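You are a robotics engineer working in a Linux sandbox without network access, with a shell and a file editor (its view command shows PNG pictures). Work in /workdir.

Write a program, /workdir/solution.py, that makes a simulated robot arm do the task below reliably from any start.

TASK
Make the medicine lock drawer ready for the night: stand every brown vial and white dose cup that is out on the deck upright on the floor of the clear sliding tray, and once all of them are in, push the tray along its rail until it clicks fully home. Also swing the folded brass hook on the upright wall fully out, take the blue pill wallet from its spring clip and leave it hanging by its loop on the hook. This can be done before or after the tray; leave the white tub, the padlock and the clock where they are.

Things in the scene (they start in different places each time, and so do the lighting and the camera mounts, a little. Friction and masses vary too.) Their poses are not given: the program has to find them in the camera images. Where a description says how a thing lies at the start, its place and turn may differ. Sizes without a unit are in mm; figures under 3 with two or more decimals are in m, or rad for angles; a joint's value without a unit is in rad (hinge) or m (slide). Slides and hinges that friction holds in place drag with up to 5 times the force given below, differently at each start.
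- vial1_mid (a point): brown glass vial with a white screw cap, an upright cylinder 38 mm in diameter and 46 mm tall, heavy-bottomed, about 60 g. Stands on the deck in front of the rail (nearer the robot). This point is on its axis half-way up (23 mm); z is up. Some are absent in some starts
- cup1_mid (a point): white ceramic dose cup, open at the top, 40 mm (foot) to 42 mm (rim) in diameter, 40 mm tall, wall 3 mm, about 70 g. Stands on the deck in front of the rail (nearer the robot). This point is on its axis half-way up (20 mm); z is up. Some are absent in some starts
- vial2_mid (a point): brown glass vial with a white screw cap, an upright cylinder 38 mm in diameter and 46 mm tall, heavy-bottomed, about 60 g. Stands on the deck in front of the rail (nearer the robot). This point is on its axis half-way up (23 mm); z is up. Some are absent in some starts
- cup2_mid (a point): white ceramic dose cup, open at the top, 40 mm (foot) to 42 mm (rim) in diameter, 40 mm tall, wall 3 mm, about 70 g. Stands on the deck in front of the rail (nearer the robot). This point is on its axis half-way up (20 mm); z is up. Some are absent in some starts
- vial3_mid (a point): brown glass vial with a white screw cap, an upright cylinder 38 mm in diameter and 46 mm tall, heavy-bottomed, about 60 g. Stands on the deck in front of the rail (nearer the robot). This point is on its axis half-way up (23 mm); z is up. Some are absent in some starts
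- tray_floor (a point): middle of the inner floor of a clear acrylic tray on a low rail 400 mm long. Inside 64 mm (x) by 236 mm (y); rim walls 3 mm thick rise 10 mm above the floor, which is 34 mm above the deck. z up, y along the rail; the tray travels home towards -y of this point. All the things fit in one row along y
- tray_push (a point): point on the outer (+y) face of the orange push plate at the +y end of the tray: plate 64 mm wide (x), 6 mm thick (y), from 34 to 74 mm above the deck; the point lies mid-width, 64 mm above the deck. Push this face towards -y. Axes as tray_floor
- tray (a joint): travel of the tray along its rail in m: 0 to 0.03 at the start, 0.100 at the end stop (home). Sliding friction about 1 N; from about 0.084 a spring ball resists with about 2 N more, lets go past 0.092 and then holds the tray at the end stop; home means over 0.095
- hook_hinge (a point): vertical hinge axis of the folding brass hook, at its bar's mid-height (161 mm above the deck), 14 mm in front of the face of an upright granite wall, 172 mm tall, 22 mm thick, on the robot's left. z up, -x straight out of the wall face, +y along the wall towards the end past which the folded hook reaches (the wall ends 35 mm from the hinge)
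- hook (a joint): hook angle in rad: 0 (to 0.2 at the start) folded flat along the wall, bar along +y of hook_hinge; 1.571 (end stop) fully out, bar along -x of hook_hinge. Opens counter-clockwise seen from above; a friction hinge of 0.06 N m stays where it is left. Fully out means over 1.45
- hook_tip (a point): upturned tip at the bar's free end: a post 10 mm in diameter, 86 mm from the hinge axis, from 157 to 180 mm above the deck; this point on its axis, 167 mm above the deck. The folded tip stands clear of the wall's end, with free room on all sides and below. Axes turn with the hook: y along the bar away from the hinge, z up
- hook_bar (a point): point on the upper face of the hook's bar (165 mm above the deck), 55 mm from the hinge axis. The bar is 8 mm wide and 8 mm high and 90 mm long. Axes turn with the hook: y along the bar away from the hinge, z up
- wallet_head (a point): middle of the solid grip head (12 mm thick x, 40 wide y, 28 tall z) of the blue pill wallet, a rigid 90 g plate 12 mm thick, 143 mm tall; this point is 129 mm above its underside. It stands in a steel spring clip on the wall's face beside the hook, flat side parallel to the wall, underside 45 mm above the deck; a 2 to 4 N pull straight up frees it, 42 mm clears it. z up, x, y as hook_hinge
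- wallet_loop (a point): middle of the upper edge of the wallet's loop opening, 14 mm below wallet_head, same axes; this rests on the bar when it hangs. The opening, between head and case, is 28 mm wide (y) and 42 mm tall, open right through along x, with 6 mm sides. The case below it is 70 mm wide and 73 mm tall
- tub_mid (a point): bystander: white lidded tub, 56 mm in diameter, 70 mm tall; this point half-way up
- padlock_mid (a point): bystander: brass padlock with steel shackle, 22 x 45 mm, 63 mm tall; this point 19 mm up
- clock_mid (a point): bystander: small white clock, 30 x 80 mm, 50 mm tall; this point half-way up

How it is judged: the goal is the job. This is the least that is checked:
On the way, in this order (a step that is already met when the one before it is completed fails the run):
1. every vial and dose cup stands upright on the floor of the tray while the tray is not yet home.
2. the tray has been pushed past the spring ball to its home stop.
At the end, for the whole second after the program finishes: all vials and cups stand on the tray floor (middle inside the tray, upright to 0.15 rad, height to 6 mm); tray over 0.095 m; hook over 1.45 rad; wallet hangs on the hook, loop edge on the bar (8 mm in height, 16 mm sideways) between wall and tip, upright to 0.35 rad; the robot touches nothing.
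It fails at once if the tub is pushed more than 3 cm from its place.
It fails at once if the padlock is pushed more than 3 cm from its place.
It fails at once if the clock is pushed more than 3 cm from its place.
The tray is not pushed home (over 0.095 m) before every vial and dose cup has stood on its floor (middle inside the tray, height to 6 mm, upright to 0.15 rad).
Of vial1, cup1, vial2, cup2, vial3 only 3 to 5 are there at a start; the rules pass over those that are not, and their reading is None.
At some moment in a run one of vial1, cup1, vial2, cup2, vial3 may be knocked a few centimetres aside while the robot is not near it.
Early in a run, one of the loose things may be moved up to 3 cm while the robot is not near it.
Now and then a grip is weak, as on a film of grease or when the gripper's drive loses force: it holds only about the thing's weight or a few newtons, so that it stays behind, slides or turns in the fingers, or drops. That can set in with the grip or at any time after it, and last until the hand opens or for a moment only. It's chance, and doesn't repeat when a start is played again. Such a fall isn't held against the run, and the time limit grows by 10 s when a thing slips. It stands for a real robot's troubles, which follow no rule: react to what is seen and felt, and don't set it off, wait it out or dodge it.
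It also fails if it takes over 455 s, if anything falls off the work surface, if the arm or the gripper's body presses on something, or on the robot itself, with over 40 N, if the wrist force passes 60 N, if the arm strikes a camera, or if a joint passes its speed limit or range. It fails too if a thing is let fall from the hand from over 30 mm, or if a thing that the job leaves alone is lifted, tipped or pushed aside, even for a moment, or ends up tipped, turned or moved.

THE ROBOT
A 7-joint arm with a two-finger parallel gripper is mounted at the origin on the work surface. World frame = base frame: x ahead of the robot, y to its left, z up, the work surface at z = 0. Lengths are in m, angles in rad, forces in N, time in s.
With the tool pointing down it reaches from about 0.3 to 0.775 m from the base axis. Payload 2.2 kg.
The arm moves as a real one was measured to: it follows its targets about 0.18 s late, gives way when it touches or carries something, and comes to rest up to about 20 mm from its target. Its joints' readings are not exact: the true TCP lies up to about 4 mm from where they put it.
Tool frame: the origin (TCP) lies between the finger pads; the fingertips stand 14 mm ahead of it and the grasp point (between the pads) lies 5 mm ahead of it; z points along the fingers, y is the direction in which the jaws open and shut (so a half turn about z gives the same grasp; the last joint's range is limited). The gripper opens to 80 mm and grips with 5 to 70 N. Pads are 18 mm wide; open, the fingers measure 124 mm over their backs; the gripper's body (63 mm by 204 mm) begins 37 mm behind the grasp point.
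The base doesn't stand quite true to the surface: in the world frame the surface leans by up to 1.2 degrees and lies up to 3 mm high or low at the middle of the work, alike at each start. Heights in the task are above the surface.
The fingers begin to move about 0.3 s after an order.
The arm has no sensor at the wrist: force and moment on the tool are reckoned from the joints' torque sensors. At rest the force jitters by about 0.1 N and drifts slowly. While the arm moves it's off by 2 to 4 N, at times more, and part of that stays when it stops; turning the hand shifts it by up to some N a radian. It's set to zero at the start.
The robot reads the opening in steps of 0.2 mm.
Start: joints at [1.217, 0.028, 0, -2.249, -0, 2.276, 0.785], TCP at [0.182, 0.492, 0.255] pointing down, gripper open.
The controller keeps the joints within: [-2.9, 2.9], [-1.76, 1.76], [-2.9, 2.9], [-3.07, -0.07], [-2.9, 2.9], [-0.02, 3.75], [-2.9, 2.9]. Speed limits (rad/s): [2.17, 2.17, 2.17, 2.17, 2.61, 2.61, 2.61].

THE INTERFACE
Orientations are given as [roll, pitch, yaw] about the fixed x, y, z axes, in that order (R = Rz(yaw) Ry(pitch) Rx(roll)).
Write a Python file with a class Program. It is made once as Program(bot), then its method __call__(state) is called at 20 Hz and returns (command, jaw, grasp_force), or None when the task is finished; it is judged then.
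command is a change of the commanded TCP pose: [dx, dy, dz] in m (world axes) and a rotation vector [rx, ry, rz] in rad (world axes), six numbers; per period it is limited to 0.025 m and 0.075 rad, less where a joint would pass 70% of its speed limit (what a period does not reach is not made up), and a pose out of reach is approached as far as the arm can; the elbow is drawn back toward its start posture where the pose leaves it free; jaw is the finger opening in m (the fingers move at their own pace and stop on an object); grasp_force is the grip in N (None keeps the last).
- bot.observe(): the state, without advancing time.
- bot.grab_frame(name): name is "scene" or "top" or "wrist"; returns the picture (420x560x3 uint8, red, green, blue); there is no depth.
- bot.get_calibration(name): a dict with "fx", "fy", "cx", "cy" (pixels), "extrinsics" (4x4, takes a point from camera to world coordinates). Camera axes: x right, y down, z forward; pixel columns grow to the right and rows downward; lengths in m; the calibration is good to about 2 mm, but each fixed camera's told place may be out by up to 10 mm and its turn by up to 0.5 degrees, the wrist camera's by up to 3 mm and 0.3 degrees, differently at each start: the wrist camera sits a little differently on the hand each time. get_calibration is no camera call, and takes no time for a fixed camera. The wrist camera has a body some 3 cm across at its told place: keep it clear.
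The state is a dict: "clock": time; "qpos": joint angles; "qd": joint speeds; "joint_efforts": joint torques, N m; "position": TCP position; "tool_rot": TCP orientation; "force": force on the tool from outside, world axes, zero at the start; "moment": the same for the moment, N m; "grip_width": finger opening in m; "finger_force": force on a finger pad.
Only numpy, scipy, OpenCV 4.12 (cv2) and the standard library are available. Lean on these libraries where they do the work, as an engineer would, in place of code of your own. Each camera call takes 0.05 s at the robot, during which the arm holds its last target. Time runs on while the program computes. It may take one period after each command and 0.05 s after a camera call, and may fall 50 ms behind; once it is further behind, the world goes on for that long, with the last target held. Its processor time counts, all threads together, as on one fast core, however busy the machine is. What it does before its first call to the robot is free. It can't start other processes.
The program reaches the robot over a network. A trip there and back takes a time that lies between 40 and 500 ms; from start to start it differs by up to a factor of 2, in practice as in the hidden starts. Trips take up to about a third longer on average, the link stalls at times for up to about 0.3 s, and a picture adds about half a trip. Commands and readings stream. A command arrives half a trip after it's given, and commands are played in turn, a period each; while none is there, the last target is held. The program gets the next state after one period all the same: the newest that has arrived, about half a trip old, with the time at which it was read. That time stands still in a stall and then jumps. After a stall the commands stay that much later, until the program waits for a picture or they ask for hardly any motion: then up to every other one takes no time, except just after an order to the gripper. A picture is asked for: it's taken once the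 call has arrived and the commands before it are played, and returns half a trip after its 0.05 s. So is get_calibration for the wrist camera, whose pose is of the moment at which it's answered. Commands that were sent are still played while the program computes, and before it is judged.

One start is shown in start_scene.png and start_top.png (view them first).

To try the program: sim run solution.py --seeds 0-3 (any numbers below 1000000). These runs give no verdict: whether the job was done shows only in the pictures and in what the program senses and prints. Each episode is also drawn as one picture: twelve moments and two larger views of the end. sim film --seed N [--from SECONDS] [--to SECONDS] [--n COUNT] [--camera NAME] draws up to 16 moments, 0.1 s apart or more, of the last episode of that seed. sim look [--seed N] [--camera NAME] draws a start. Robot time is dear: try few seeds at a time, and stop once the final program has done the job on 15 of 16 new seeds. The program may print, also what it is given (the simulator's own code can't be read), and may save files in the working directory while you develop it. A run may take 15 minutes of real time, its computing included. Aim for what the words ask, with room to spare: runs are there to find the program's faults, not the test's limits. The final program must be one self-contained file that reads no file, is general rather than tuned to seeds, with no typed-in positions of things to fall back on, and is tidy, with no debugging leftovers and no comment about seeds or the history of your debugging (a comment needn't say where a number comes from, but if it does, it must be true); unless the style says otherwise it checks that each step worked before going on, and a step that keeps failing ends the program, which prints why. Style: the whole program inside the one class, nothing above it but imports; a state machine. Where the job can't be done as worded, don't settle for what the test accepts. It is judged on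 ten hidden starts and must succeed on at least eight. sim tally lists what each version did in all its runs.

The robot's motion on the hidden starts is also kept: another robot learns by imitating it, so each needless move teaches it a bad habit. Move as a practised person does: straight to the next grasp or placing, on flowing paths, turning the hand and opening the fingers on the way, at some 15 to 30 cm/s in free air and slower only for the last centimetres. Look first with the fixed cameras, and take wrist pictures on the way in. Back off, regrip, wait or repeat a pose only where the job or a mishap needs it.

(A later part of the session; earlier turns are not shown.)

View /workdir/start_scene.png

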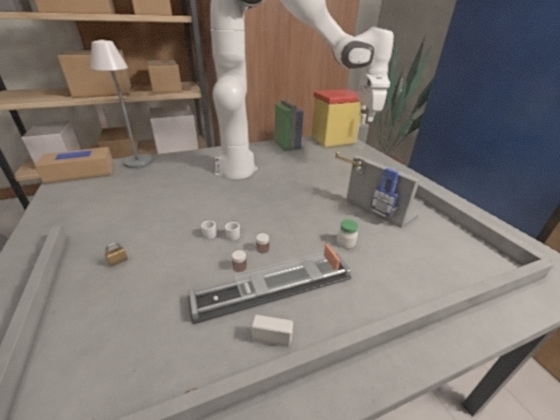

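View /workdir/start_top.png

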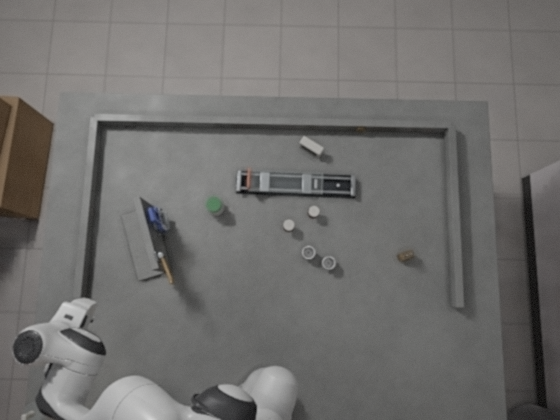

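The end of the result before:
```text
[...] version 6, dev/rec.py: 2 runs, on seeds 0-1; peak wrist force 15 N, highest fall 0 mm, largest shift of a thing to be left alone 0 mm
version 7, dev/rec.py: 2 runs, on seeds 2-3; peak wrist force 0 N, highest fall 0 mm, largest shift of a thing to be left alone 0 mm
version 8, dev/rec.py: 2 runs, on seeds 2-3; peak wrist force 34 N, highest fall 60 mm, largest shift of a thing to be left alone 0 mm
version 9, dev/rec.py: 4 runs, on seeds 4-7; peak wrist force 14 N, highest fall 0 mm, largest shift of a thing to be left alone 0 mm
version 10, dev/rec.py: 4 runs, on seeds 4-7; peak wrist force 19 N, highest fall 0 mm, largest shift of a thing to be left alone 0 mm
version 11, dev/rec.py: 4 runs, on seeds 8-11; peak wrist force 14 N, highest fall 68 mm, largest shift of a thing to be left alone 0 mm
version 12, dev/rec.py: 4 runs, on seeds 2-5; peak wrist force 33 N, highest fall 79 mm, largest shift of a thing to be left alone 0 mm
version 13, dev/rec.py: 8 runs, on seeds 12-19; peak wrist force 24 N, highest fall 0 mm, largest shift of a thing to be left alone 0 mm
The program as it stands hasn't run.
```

```bash
cd /workdir && sed -n 314,360p solution.py; echo ......; sed -n 928,985p solution.py
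```

```bash
cd /workdir && grep -n "push \|^seed" data/all.txt | tail -60 | cut -c1-170; cat dev/show.py; awk '/^seed 14/,/^seed 15/' /tmp/out.txt | cut -c1-230 | head -70
```

```text
        self.hold("item", self.lying.middle, 0.65, "grasp_lying", "approach_lying")
        yield from self.go(np.r_[self.goal[:2], 0.15], lead=0.2)
        if plan.direct and self.item.kind == "cup" and not self.sees_cup_mouth((yield from self.look())):
            self.lying.yaw += np.pi
        return "stand_item" if np.cos(self.lying.yaw - plan.yaw) > 0.8 else "turn_item"

    def turn_item(self):
        """Lays the item on a free spot, where it can be gripped the right way round."""
        spot = self.free_spot() + self.KINDS[self.item.kind].radius * self.UP
        yaw = self.held.taken_rot.as_euler("xyz")[2]
        turn = self.reachable(yaw + np.pi / 4 - self.lying.yaw, spot) - yaw
        rot = self.down(yaw + turn)
        tcp = spot - rot.apply(self.held.point)
        yield from self.go(np.r_[tcp[:2], self.goal[2]], rot, lead=0.3)
        yield from self.set_down(tcp)
        self.lying = SimpleNamespace(middle=spot, yaw=self.lying.yaw + turn)
        return self.retry("the lying item had to be turned round", "approach_lying")

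    def stand_item(self):
        """Tilts the hand until the item is nearly upright, and sets it down on a free spot."""
        kind, tilt = self.KINDS[self.item.kind], 1.15
        rot = self.down(np.pi / 2) * Rotation.from_euler("y", tilt)
        spot = self.free_spot()
        middle = spot + (kind.height / 2 * np.sin(tilt) + kind.radius * np.cos(tilt)) * self.UP
        tcp = middle - rot.apply(self.held.point)
        yield from self.go(np.r_[tcp[:2], self.goal[2]], self.down(np.pi / 2), lead=0.3)
        yield from self.go(self.goal, rot, lead=0.3)
        yield from self.set_down(tcp - 0.003 * self.UP)
        yield from self.go(self.goal + rot.apply([0, 0, -0.05]) + 0.02 * self.UP, speed=self.SLOW, lead=0.3)
        yield from self.go(self.goal + 0.10 * self.UP, lead=0.3)
        self.item.foot = spot
        self.sort_row()
        return self.next_job()

    # --------------------------------------------- states: the hook and the wallet

    def approach_hook(self):
        """Goes above the wall and measures the hook and the wallet."""
        self.wall.origin[2] = self.tray.origin[2]
        over = self.world(self.wall, [-0.03, -0.04, 0.31])
        yield from self.rise(over[2])
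        yield from self.go(over, self.down(self.wall.turn))
        if not self.measure_wall((yield from self.look())):
            return self.retry("the hook or the wallet is not in the wrist picture", "approach_hook")
        return "swing_hook"

    def swing_hook(self):
......
        inside, cap, rim, outside = (self.around(grey, radius, 16) for radius in (5.5, 7, 9.5, 13.5))
        disc = np.sort(np.minimum(cap, inside) - outside, axis=0)[:6].mean(0)
        ring = np.sort(rim - (inside + outside) / 2, axis=0)[:10].mean(0)
        ring = 2 * np.minimum(ring, 1.5 * (rim - outside).mean(0))
        contrast = np.maximum(disc, ring)
        free = (self.local(self.tray, points)[..., 0] < -0.05) & (self.local(self.wall, points)[..., 0] < -0.05)
        contrast *= free & self.clear_of_bystanders(points)
        hollow = (rim - inside).mean(0)
        peaks = np.argwhere((contrast == ndimage.maximum_filter(contrast, 25)) & (contrast > 0.11))
        peaks = sorted(map(tuple, peaks), key=lambda index: -contrast[index])[:5]
        return [self.Item("cup" if hollow[index] > -0.12 else "vial", points[index] * [1, 1, 0]) for index in peaks]

    @staticmethod
    def around(image, radius, count):
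        """For each pixel, the image at `count` places on a circle round it."""
        angles = np.arange(count) * 2 * np.pi / count
        return np.array([cv2.warpAffine(image, np.float32([[1, 0, -radius * np.cos(a)], [0, 1, -radius * np.sin(a)]]),
                                        image.shape[::-1], borderMode=cv2.BORDER_REPLICATE) for a in angles])

    # ---------------------------------------------------------- wrist pictures

    @staticmethod
    def edge_field(image):
        """Each pixel's edge over all colours, as a vector at twice the angle of its normal.

        Its length grows only slowly with contrast, so that a white rim in shadow still counts.
        """
        smooth = cv2.GaussianBlur(image.astype(np.float32), (0, 0), 1.0)
        dx, dy = (cv2.Sobel(smooth, -1, *order, scale=0.125) for order in ((1, 0), (0, 1)))
        total = np.ones((1, 3), np.float32)
        cos, sin = cv2.transform(dx * dx - dy * dy, total), cv2.transform(2 * dx * dy, total)
        energy = cv2.magnitude(cos, sin) + 1e-3
        scale = np.sqrt(np.log1p(energy / 6)) / energy
        return cv2.merge([cos * scale, sin * scale])

    def find_tops(self, view, middle, half_x, half_y):
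        """What looks like upright vials and cups standing round a point, at about its height."""
        step = 0.001
        points = self.grid(middle + 0.043 * self.UP, half_x, half_y, step)
        field = np.nan_to_num(self.edge_field(self.sample(view, view.image.astype(np.float32), points)))
        offset = np.add(*np.meshgrid(np.arange(-24, 25), 1j * np.arange(-24, 25))) + 1e-6
        ring = (abs(abs(offset) * step - 0.0185) < 0.003) * (offset / abs(offset)) ** 2
        votes = cv2.filter2D(field[..., 0], -1, ring.real) + cv2.filter2D(field[..., 1], -1, ring.imag)
        peaks = np.argwhere((votes == ndimage.maximum_filter(votes, 9)) & (votes > 0.3 * abs(ring).sum()))
        peaks = sorted(map(tuple, peaks), key=lambda index: -votes[index])[:10]

        field, tops = self.edge_field(view.image), []
        for index in peaks:
            if not any(top.clear and np.linalg.norm((top.foot - points[index])[:2]) < 0.030 for top in tops):
                cup, vial = (self.fit_top(view, field, points[index], name) for name in ("cup", "vial"))
                # A vial's cap also fits the inside of a cup's rim, but a whole rim fits only a cup.
                if cup.clear and vial.clear:
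                    (vial if cup.score > 0.92 else cup).clear = False
                tops += [top for top in (cup, vial) if top.score > 0.54]
        return tops

    def fit_top(self, view, field, middle, name):
        """Fits the circles of an item's top to the edges; scores the share of them that shows.
```

```text
555:seed 6: ran (85.18 s, 1.35 s of it while the program computed)
631:seed 7: ran (68.01 s, 0.97 s of it while the program computed)
671:         push 13.2 [-0.2942 11.6208 -3.3603] to_go 0.08999999999999994 [ 0.0001 -0.0718  0.0648]
693:seed 4 drawn, picture: /workdir/pics/film_29_4.png
694:seed 5 drawn, picture: /workdir/pics/film_29_5.png
695:seed 6 drawn, picture: /workdir/pics/film_29_6.png
696:seed 7 drawn, picture: /workdir/pics/film_29_7.png
698:seed 8: ran (23.07 s, 0.57 s of it while the program computed)
726:seed 9: ran (19.77 s, 0.46 s of it while the program computed)
752:seed 10: ran (25.33 s, 0.64 s of it while the program computed)
779:seed 11: ran (19.5 s, 0.53 s of it while the program computed)
805:seed 8 drawn, picture: /workdir/pics/film_33_8.png
806:seed 9 drawn, picture: /workdir/pics/film_33_9.png
807:seed 10 drawn, picture: /workdir/pics/film_33_10.png
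808:seed 11 drawn, picture: /workdir/pics/film_33_11.png
810:seed 2: ran (138.57 s, 2.84 s of it while the program computed)
966:seed 3: ran (20.41 s, 0.54 s of it while the program computed)
989:seed 4: ran (75.64 s, 1.44 s of it while the program computed)
1065:seed 5: ran (68.72 s, 1.58 s of it while the program computed)
1137:seed 2 drawn, picture: /workdir/pics/film_37_2.png
1138:seed 3 drawn, picture: /workdir/pics/film_37_3.png
1139:seed 4 drawn, picture: /workdir/pics/film_37_4.png
1140:seed 5 drawn, picture: /workdir/pics/film_37_5.png
1142:seed 12: ran (53.51 s, 1.23 s of it while the program computed)
1182:         push 14.4 [-0.6197 13.4183 -0.2121] to_go 0.09699999999999989 [ 0.0018 -0.0763  0.0655]
1183:         push 17.6 [-0.1987 16.5374  0.0101] to_go 0.09699999999999989 [ 0.0018 -0.0764  0.0656]
1184:         push 20.8 [-0.0471 19.9179 -0.0574] to_go 0.09699999999999989 [ 0.0018 -0.0766  0.0657]
1185:         push 23.9 [ 0.03   22.6708 -0.3855] to_go 0.09699999999999989 [ 0.0018 -0.0767  0.0657]
1188:seed 13: ran (76.52 s, 1.18 s of it while the program computed)
1238:         push 13.9 [ 3.2385 12.3017 -0.8836] to_go 0.09299999999999994 [ 0.001  -0.0729  0.0657]
1239:         push 17.0 [ 3.4291 15.2425 -0.8141] to_go 0.09299999999999994 [ 0.001  -0.0731  0.0657]
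1261:seed 14: ran (65.13 s, 1.28 s of it while the program computed)
1318:         push 17.4 [-1.2718 15.1305 -1.9502] to_go 0.08699999999999988 [-0.0017 -0.06    0.0634]
1319:         push 20.5 [-1.9659 17.8333 -1.9045] to_go 0.08699999999999988 [-0.0017 -0.0601  0.0634]
1320:         push 23.6 [-2.2814 21.0181 -1.5183] to_go 0.08699999999999988 [-0.0017 -0.0603  0.0635]
1321:         push 26.8 [-2.5719 23.8163 -1.1026] to_go 0.08699999999999988 [-0.0018 -0.0604  0.0635]
1324:seed 15: ran (46.85 s, 0.8 s of it while the program computed)
1356:         push 15.1 [-2.7949 13.115   0.9996] to_go 0.07699999999999993 [-0.     -0.0561  0.0665]
1357:         push 18.3 [-3.143  16.1478  1.2557] to_go 0.07699999999999993 [-0.     -0.0562  0.0666]
1358:         push 21.5 [-3.6572 19.4103  1.8445] to_go 0.07699999999999993 [-0.0001 -0.0564  0.0666]
1359:         push 24.8 [-4.0936 22.4209  2.1051] to_go 0.07699999999999993 [-0.0001 -0.0565  0.0667]
1362:seed 16: ran (48.54 s, 0.59 s of it while the program computed)
1398:         push 15.7 [ 0.5966 13.2862 -2.1014] to_go 0.086 [-0.0011 -0.0622  0.0637]
1399:         push 18.8 [ 0.2731 16.2744 -1.8963] to_go 0.086 [-0.0011 -0.0624  0.0637]
1400:         push 21.8 [ 0.3701 18.796  -1.8336] to_go 0.086 [-0.0011 -0.0625  0.0637]
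1401:         push 25.2 [ 0.26   19.6865 -1.7598] to_go 0.086 [-0.0011 -0.0626  0.0637]
1404:seed 17: ran (78.85 s, 1.36 s of it while the program computed)
1451:         push 12.7 [ 2.6708 11.3488 -0.131 ] to_go 0.07299999999999993 [ 0.0001 -0.0572  0.066 ]
1473:seed 18: ran (98.52 s, 1.41 s of it while the program computed)
1533:         push 13.1 [ 3.7657  9.5707 -1.9483] to_go 0.07799999999999993 [-0.0002 -0.0596  0.0658]
1555:seed 19: ran (60.85 s, 0.53 s of it while the program computed)
1587:         push 13.4 [ 1.1453 14.199  -3.3328] to_go 0.08599999999999994 [-0.0003 -0.0673  0.065 ]
1609:seed 12 drawn, picture: /workdir/pics/film_45_12.png
1610:seed 13 drawn, picture: /workdir/pics/film_45_13.png
1611:seed 14 drawn, picture: /workdir/pics/film_45_14.png
1612:seed 15 drawn, picture: /workdir/pics/film_45_15.png
1613:seed 16 drawn, picture: /workdir/pics/film_45_16.png
1614:seed 17 drawn, picture: /workdir/pics/film_45_17.png
1615:seed 18 drawn, picture: /workdir/pics/film_45_18.png
1616:seed 19 drawn, picture: /workdir/pics/film_45_19.png
import sys; sys.path.insert(0,'/workdir/dev'); sys.path.insert(0,'/workdir')
from u import *
from solution import Program
log,views,fits=pickle.load(open('/workdir/data/r%s.pkl'%sys.argv[1],'rb'))
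idx=[int(a) for a in sys.argv[2:]] or range(len(views)); ims=[]
for k in idx:
    k%=len(views); n,v=views[k][:2]; im=v.image.copy()
    for kk,parts in fits:
        if kk==k:
            for p in parts: cv2.polylines(im,[np.rint(cv2.convexHull(Program.project(v,p).astype(np.float32))).astype(np.int32)],True,(0,255,0),1)
    cv2.putText(im,'%d %s'%(k,n),(5,15),0,.5,(255,255,0),1); ims.append(im)
save('/tmp/a.png',grid(ims,3 if len(ims)<10 else 4))
seed 14: ran (65.13 s, 1.28 s of it while the program computed)
  peaks (forces smoothed over 0.04 s; joint_speed as a share of its limit): {'wrist_N': 24.26, 'joint_speed': 0.51}
  printed:
    data/run_220812955386.pkl
    0.0 approach_item err [-0.1 -0.3 -2.4] w 80.6 F [0. 0. 0.]
         look err [ 2.   1.2 -3.1]
         tops [('vial', [539.2, -395.4, -7.5])]
    6.4 grasp_item err [0. 0. 0.] w 62.0 F [-0.8 -0.1  0.8]
    8.5 carry_item err [0. 0. 0.] w 37.5 F [-1.5  2.4  2. ]
         look err [0.  1.7 1. ]
         fit [ 0.6218  0.0376 -0.0065  0.008 ] d [ 0.0058 -0.0224 -0.0065 -0.032 ] 0.96
    11.8 place_item err [ 0.  0. -0.] w 37.5 F [-0.1  0.9 -2.5]
    13.6 approach_item err [0.6 0.8 4.7] w 37.5 F [-2.6  2.3  3. ]
         look err [-0.4  0.   2.2]
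         tops [('cup', [484.4, -10.6, -2.3])]
    15.8 grasp_item err [0. 0. 0.] w 62.0 F [ 1.4  0.2 -0.6]
    17.9 carry_item err [0. 0. 0.] w 41.3 F [-1.4  1.3 -0.5]
         look err [ 0.5  0.5 -1.3]
         tops []
    Trying again: the row has been disturbed
    20.2 return_item err [0. 0. 0.] w 41.3 F [-2.   0.5 -1.9]
    23.2 search_item err [-0.9  1.1  2.1] w 41.3 F [0.1 1.3 0.6]
         look err [-0.3  1.8 -0.4]
         tops [('vial', [624.3, -3.6, 26.8])]
         tops [('cup', [484.0, -15.3, -2.0]), ('cup', [627.6, -22.7, -16.9])]
    25.6 approach_item err [0. 0. 0.] w 62.0 F [-1.8  1.5 -0.3]
         look err [ 2.   1.5 -4.3]
         tops [('cup', [484.0, -9.1, -1.3])]
    27.9 grasp_item err [0. 0. 0.] w 62.0 F [ 2.9  1.2 -1. ]
    29.8 carry_item err [0. 0. 0.] w 41.3 F [-0.6  0.6 -0.2]
         look err [ 0.6  0.4 -1.2]
         tops []
    32.1 place_item err [ 0. -0.  0.] w 41.3 F [-0.3  2.1 -0.8]
    34.0 approach_item err [-0.7  0.2  7.8] w 41.3 F [-1.1  0.8  1.6]
         look err [-0.8  2.7  1.7]
         tops [('cup', [443.2, 113.8, -1.5])]
    36.8 grasp_item err [0. 0. 0.] w 62.0 F [ 1.5  1.7 -1.4]
    38.8 carry_item err [0. 0. 0.] w 41.1 F [ 0.4  0.4 -1. ]
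         look err [-0.5 -1.6  0.1]
         tops []
    41.7 place_item err [ 0.  0. -0.] w 41.1 F [ 0.   1.8 -2.5]
    43.3 approach_item err [-0.6  0.5  6.8] w 41.1 F [-2.1  0.7  4.1]
         look err [-1.2  0.   1.3]
         tops [('vial', [404.3, -268.2, -5.2])]
    46.1 grasp_item err [0. 0. 0.] w 62.0 F [ 1.4 -0.9 -0.2]
    48.1 carry_item err [0. 0. 0.] w 37.5 F [0.8 0.1 0.4]
         DIP item carry_item 0.2s after grip f 7.1 w 37.7
    Trying again: the grip on the item is weak
    48.3 grasp_item err [  0.   -0.  -12.3] w 37.7 F [0.7 0.1 0.4]
    50.1 carry_item err [0. 0. 0.] w 37.5 F [1.9 0.8 0.2]
         look err [ 1.3  4.3 -0.2]
         tops []
    52.8 place_item err [-0. -0.  0.] w 37.5 F [-1.7  0.4  0.3]
    54.4 check_row err [-0.1  0.6  5.3] w 37.5 F [-1.2  1.   1.7]
         look err [-1.1  4.   1.7]
         tops [('cup', [613.3, -36.4, 31.2]), ('cup', [625.9, -104.2, 32.8]), ('vial', [628.5, -157.8, 32.0]), ('vial', [624.4, 4.8, 29.0])]
    56.4 push_tray err [0. 0. 0.] w 62.0 F [-0.1  1.4 -0.1]
         push 17.4 [-1.2718 15.1305 -1.9502] to_go 0.08699999999999988 [-0.0017 -0.06    0.0634]
         push 20.5 [-1.9659 17.8333 -1.9045] to_go 0.08699999999999988 [-0.0017 -0.0601  0.0634]
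         push 23.6 [-2.2814 21.0181 -1.5183] to_go 0.08699999999999988 [-0.0017 -0.0603  0.0635]
         push 26.8 [-2.5719 23.8163 -1.1026] to_go 0.08699999999999988 [-0.0018 -0.0604  0.0635]
    Giving up: the tray does not go home
    62.5 None err [-4.  56.4 -4.5] w 0.5 F [-2.6 23.8 -1.1]
seed 15: ran (46.85 s, 0.8 s of it while the program computed)
seed 14 drawn, picture: /workdir/pics/film_45_14.png
seed 15 drawn, picture: /workdir/pics/film_45_15.png
```

```bash
cd /workdir && python3 dev/show.py 14 2 4 5 7 9 11 12 -2 -1; awk '/^seed 18/,/^seed 19/' /tmp/out.txt | cut -c1-230 | head -64
```

View /tmp/a.png

```text
seed 18: ran (98.52 s, 1.41 s of it while the program computed)
  peaks (forces smoothed over 0.04 s; joint_speed as a share of its limit): {'wrist_N': 15.91, 'joint_speed': 0.58}
  printed:
    data/run_220929533004.pkl
    0.0 approach_item err [-0.1 -0.3 -2.4] w 80.6 F [0. 0. 0.]
         look err [ 1.   1.6 -3.9]
         tops [('cup', [524.3, -90.5, -3.0])]
    6.9 grasp_item err [0. 0. 0.] w 62.0 F [ 0.5 -4.7  0.9]
    9.2 carry_item err [0. 0. 0.] w 41.1 F [-0.6 -4.6  4.8]
         look err [0.2 1.9 0.3]
         fit [ 0.6119  0.0161 -0.0028  0.0419] d [-0.0001 -0.0139 -0.0028 -0.0431] 1.00
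    12.1 place_item err [-0. -0. -0.] w 41.1 F [-2.3 -2.9 -0.4]
    14.0 approach_item err [0.2 1.2 3.3] w 41.1 F [-3.7 -4.1  3.6]
         look err [-0.1 -0.4  0. ]
         tops []
    Trying again: the item is not where it was
    16.9 search_item err [0. 0. 0.] w 62.0 F [ 0.5 -2.8  0.6]
         look err [0.4 4.  6.1]
         tops []
         tops [('cup', [393.1, -179.0, -4.3]), ('vial', [480.7, -282.9, -7.2])]
    19.2 approach_item err [0. 0. 0.] w 62.0 F [-0.  -2.3 -0.2]
         look err [-4.5  0.  -4.2]
         tops [('vial', [453.8, 25.0, -3.0]), ('vial', [467.7, 104.7, -3.0])]
    22.7 grasp_item err [0. 0. 0.] w 62.0 F [ 0.2 -3.1  0.2]
    25.0 carry_item err [0. 0. 0.] w 37.5 F [-0.8 -3.1 -0.3]
         DIP item carry_item 0.2s after grip f 5.5 w 37.9
    Trying again: the grip on the item is weak
    25.2 grasp_item err [  0.   -0.  -12.3] w 37.9 F [-0.8 -2.8  0.4]
    27.4 carry_item err [0. 0. 0.] w 37.5 F [-0.  -2.3  1. ]
         look err [ 0.4 -1.1 -0.7]
         tops [('vial', [613.1, -14.4, 29.0])]
    30.2 place_item err [-0. -0. -0.] w 37.5 F [-0.4 -1.8 -0.9]
    32.0 approach_item err [-0.6 -1.3  2.6] w 37.5 F [-0.8 -3.8  1.6]
         look err [-0.8 -1.2 -0.2]
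         tops [('vial', [481.6, -273.6, -4.9])]
    35.0 grasp_item err [0. 0. 0.] w 62.0 F [-0.9 -3.8  1.9]
    37.3 carry_item err [0. 0. 0.] w 37.5 F [-1.9 -2.2  1.8]
         look err [0.8 5.  0.4]
         tops []
    40.2 place_item err [-0. -0. -0.] w 37.5 F [-1.4 -1.5  0.2]
    42.1 approach_item err [-0.3  0.8  2.4] w 37.5 F [-0.9 -3.2  0.7]
         look err [-1.5 -0.3  2. ]
         tops [('cup', [395.3, -171.5, -3.6])]
    45.1 grasp_item err [0. 0. 0.] w 62.0 F [-0.2 -1.5  0.2]
    47.4 carry_item err [0. 0. 0.] w 41.1 F [-0.4 -1.5  0.4]
         look err [ 0.6  2.7 -0.4]
         tops [('vial', [619.6, -103.9, 29.7])]
    50.4 place_item err [-0.  0. -0.] w 41.1 F [-1.  -1.4 -0.3]
    52.2 approach_item err [-0.4  1.6  3. ] w 41.1 F [-1.  -2.9  0.4]
         look err [-0.3  2.   0.1]
         tops [('vial', [469.2, 104.3, -2.3])]
    57.1 grasp_item err [0. 0. 0.] w 62.0 F [ 5.8 -4.   1.2]
    59.3 carry_item err [0. 0. 0.] w 37.5 F [ 3.3 -2.9  0. ]
         look err [-0.4  1.1 -0. ]
         tops [('vial', [623.3, -146.0, 27.5])]
    64.2 place_item err [0. 0. 0.] w 37.5 F [-2.  -2.   0.3]
    66.2 check_row err [-0.  0.  2.] w 37.5 F [-2.1 -1.7  1.8]
         look err [-1.   3.3  1.4]
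         tops [('cup', [624.5, -153.0, 31.9]), ('cup', [613.3, -20.9, 29.0]), ('vial', [616.2, -67.6, 28.2]), ('vial', [620.6, -109.7, 30.5]), ('vial', [629.9, -204.7, 29.0])]
    68.8 push_tray err [0. 0. 0.] w 62.0 F [ 2.  -2.4 -0.9]
         push 13.1 [ 3.7657  9.5707 -1.9483] to_go 0.07799999999999993 [-0.0002 -0.0596  0.0658]
    74.9 approach_hook err [  1.  -11.9  -0. ] w 0.5 F [ 3.2 10.  -0.9]
         look err [-0.2  3.4 -0.1]
         fit [ 0.5215  0.1668 -0.0031  1.6267] d [-0.0042 -0.0129 -0.0003 -0.0117] 0.95
```

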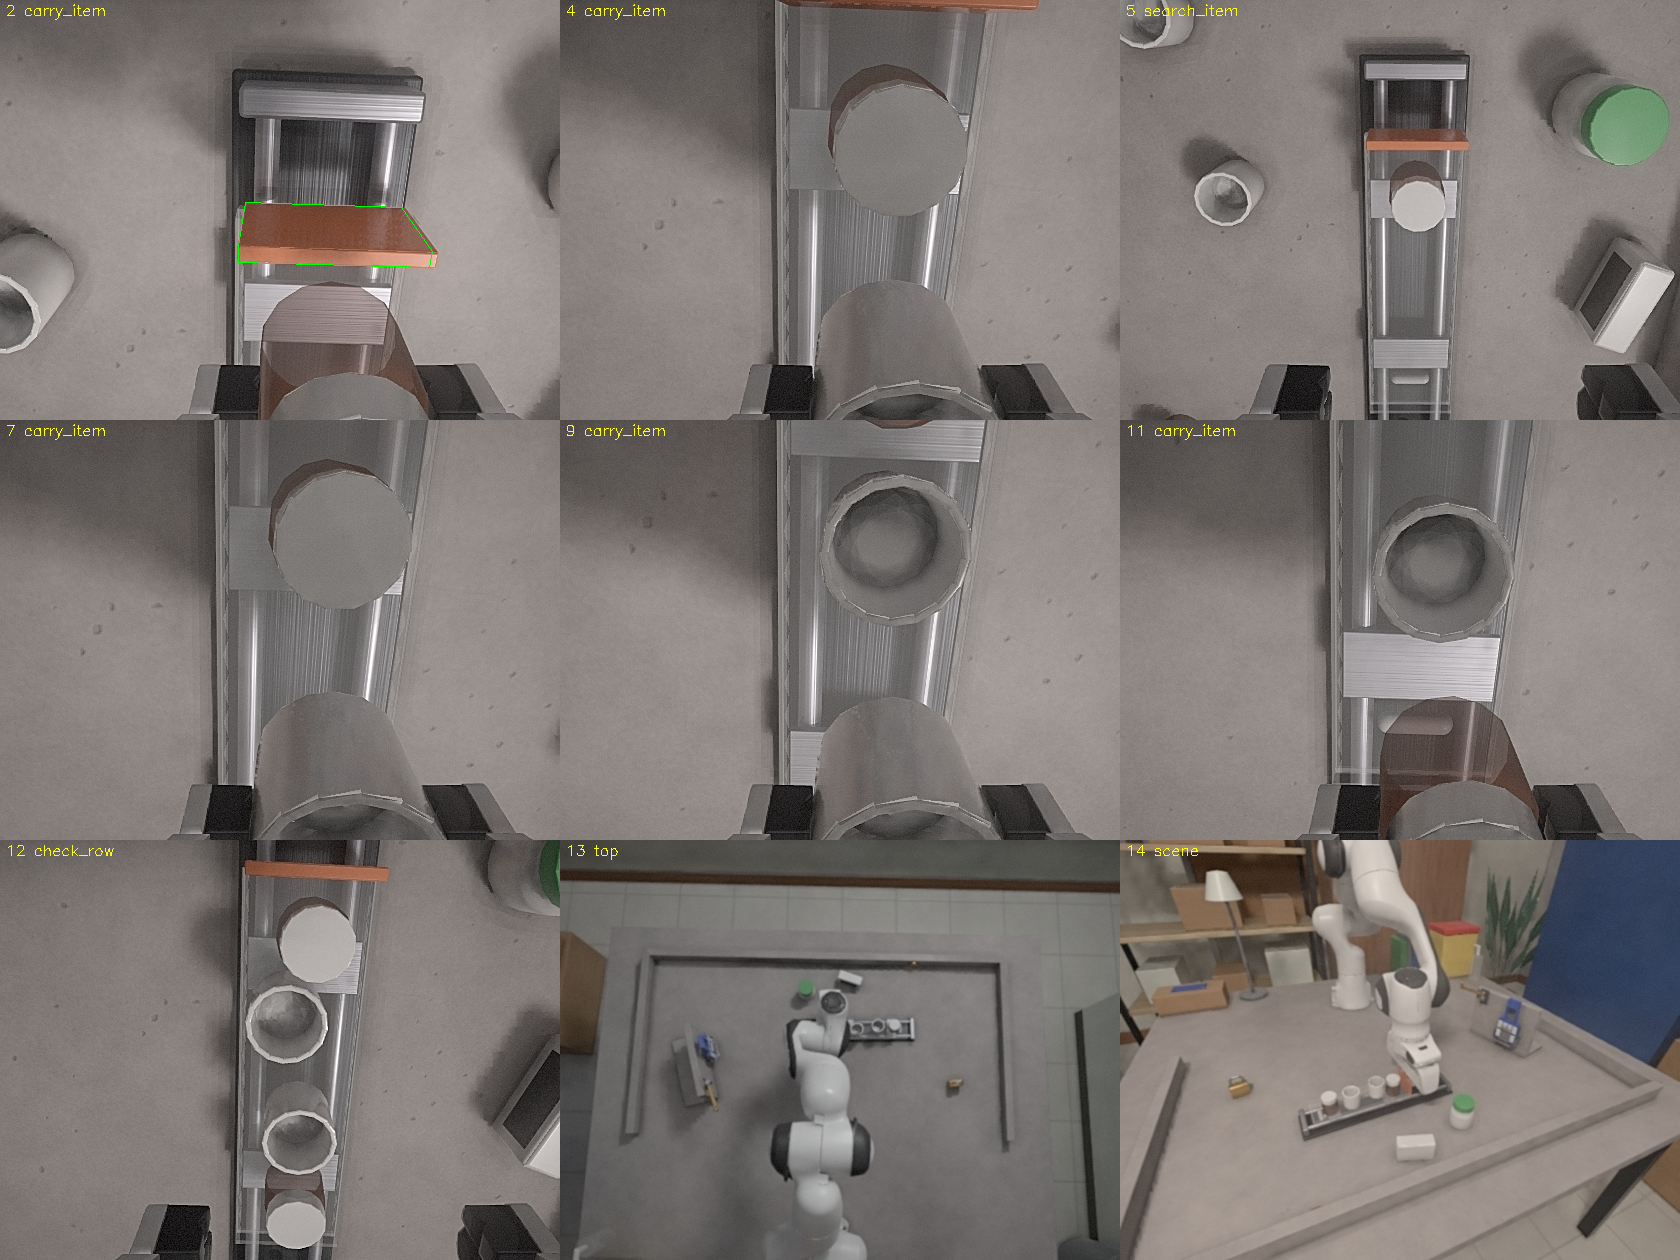

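```bash
cd /workdir && cat dev/tops.py dev/u.py; python3 dev/show.py 18 0 3 4 5 6 8 10 12 13; ls data
```

View /tmp/a.png

```text
import sys,time; sys.path.insert(0,'/workdir/dev'); sys.path.insert(0,'/workdir')
from u import *
import solution, v2
from solution import Program
import __main__
class U(pickle.Unpickler):
    def find_class(s,m,n): return Program.Item if n.endswith('Item') else super().find_class(m,n)
import io
loads=lambda b:U(io.BytesIO(b)).load()
if __name__=='__main__':
  for f in sys.argv[1:]:
    log,views,fits=pickle.load(open(f,'rb'))
    P=Program(None); O=v2.Program(None)
    for k,(n,v,st,pk) in enumerate(views):
        if pk is None: continue
        P.tray,P.wall,P.items,P.loaded,P.item,P.held,P.hook_angle,P.wallet=loads(pk); t=time.process_time()
        if n=='approach_item': a=(v,P.item.foot,.13,.13)
        elif n in('carry_item','check_row','search_item'): a=(v,P.world(P.tray,[0,-.12,.034]),.06,.15)
        else: continue
        r=P.find_tops(*a); t=time.process_time()-t
        its=P.items if n=='approach_item' else P.loaded; old=[i.foot.copy() for i in its]
        seen=P.match(its,r,.12,.028) if n=='approach_item' else P.match(its,[x for x in r if P.in_tray(x.foot)],.03)
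        tgt=(P.item if n=='approach_item' else P.loaded[-1] if P.loaded else None)
        ok=tgt is None or any(np.allclose(o,tgt.foot) or i is tgt for i,o in zip(its,old) if i in seen)
        print(f[-6:-4],k,n[:5],'%.2fs'%t,'ok' if ok else 'MISS',[(i.kind,np.round((i.foot-o)*1e3).astype(int).tolist(),[round(float(x.score),2) for x in r if x.foot is i.foot][0]) for i,o in zip(its,old) if i in seen],'other',[(x.kind,round(float(x.score),2)) for x in r if not any(x.foot is i.foot for i in its)])
import numpy as np, cv2, pickle
from scipy.spatial.transform import Rotation as Rot
np.set_printoptions(precision=4,suppress=True,linewidth=160)
def load(s): return pickle.load(open('/workdir/data/s%02d.pkl'%s,'rb'))
def proj(cal,P):
    T=np.array(cal['extrinsics']); q=(np.asarray(P,float)-T[:3,3])@T[:3,:3]
    return np.stack([cal['fx']*q[...,0]/q[...,2]+cal['cx'],cal['fy']*q[...,1]/q[...,2]+cal['cy']],-1)
def back(cal,uv,z):
    T=np.array(cal['extrinsics']); uv=np.asarray(uv,float)
    d=np.stack([(uv[...,0]-cal['cx'])/cal['fx'],(uv[...,1]-cal['cy'])/cal['fy'],np.ones(uv.shape[:-1])],-1)@T[:3,:3].T
    return T[:3,3]+d*((z-T[2,3])/d[...,2])[...,None]
def rect(img,cal,z,x0,x1,y0,y1,res):
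    X,Y=np.meshgrid(np.arange(x1,x0,-res),np.arange(y1,y0,-res),indexing='ij')
    uv=proj(cal,np.stack([X,Y,np.full_like(X,z)],-1)).astype(np.float32)
    return cv2.remap(img,uv[...,0],uv[...,1],cv2.INTER_CUBIC)
def save(n,im): cv2.imwrite(n,np.ascontiguousarray(im[...,::-1]) if im.ndim==3 else im)
def grid(ims,n):
    while len(ims)%n: ims=ims+[ims[0]*0]
    return np.vstack([np.hstack(ims[i:i+n]) for i in range(0,len(ims),n)])
DH=[(0,.333,0),(0,0,-np.pi/2),(0,.316,np.pi/2),(.0825,0,np.pi/2),(-.0825,.384,-np.pi/2),(0,0,np.pi/2),(.088,0,np.pi/2)]
def fk(q,L=0.2056):
    T=np.eye(4); Z=[];O=[]
    for (a,d,al),t in zip(DH,q):
        ca,sa,c,s=np.cos(al),np.sin(al),np.cos(t),np.sin(t)
        T=T@np.array([[c,-s,0,a],[s*ca,c*ca,-sa,-sa*d],[s*sa,c*sa,ca,ca*d],[0,0,0,1]]); Z.append(T[:3,2]);O.append(T[:3,3])
    p=T[:3,3]+L*T[:3,2]; R=T[:3,:3]@Rot.from_euler('z',-np.pi/4).as_matrix()
    Z=np.array(Z);O=np.array(O)
    return p,R,np.vstack([np.cross(Z,p-O).T,Z.T])
a0.pkl
a1.pkl
all.txt
b4.pkl
b5.pkl
b6.pkl
b7.pkl
d2.pkl
d3.pkl
i2.pkl
i3.pkl
i4.pkl
i5.pkl
old0.pkl
probe1.pkl
r0.pkl
r1.pkl
r10.pkl
r11.pkl
r12.pkl
r13.pkl
r14.pkl
r15.pkl
r16.pkl
r17.pkl
r18.pkl
r19.pkl
r2.pkl
r3.pkl
r4.pkl
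r5.pkl
r6.pkl
r7.pkl
r8.pkl
r9.pkl
s00.pkl
s01.pkl
s02.pkl
s03.pkl
s04.pkl
s05.pkl
s06.pkl
s07.pkl
s08.pkl
s09.pkl
s10.pkl
s11.pkl
w10.pkl
w11.pkl
w8.pkl
w9.pkl
```

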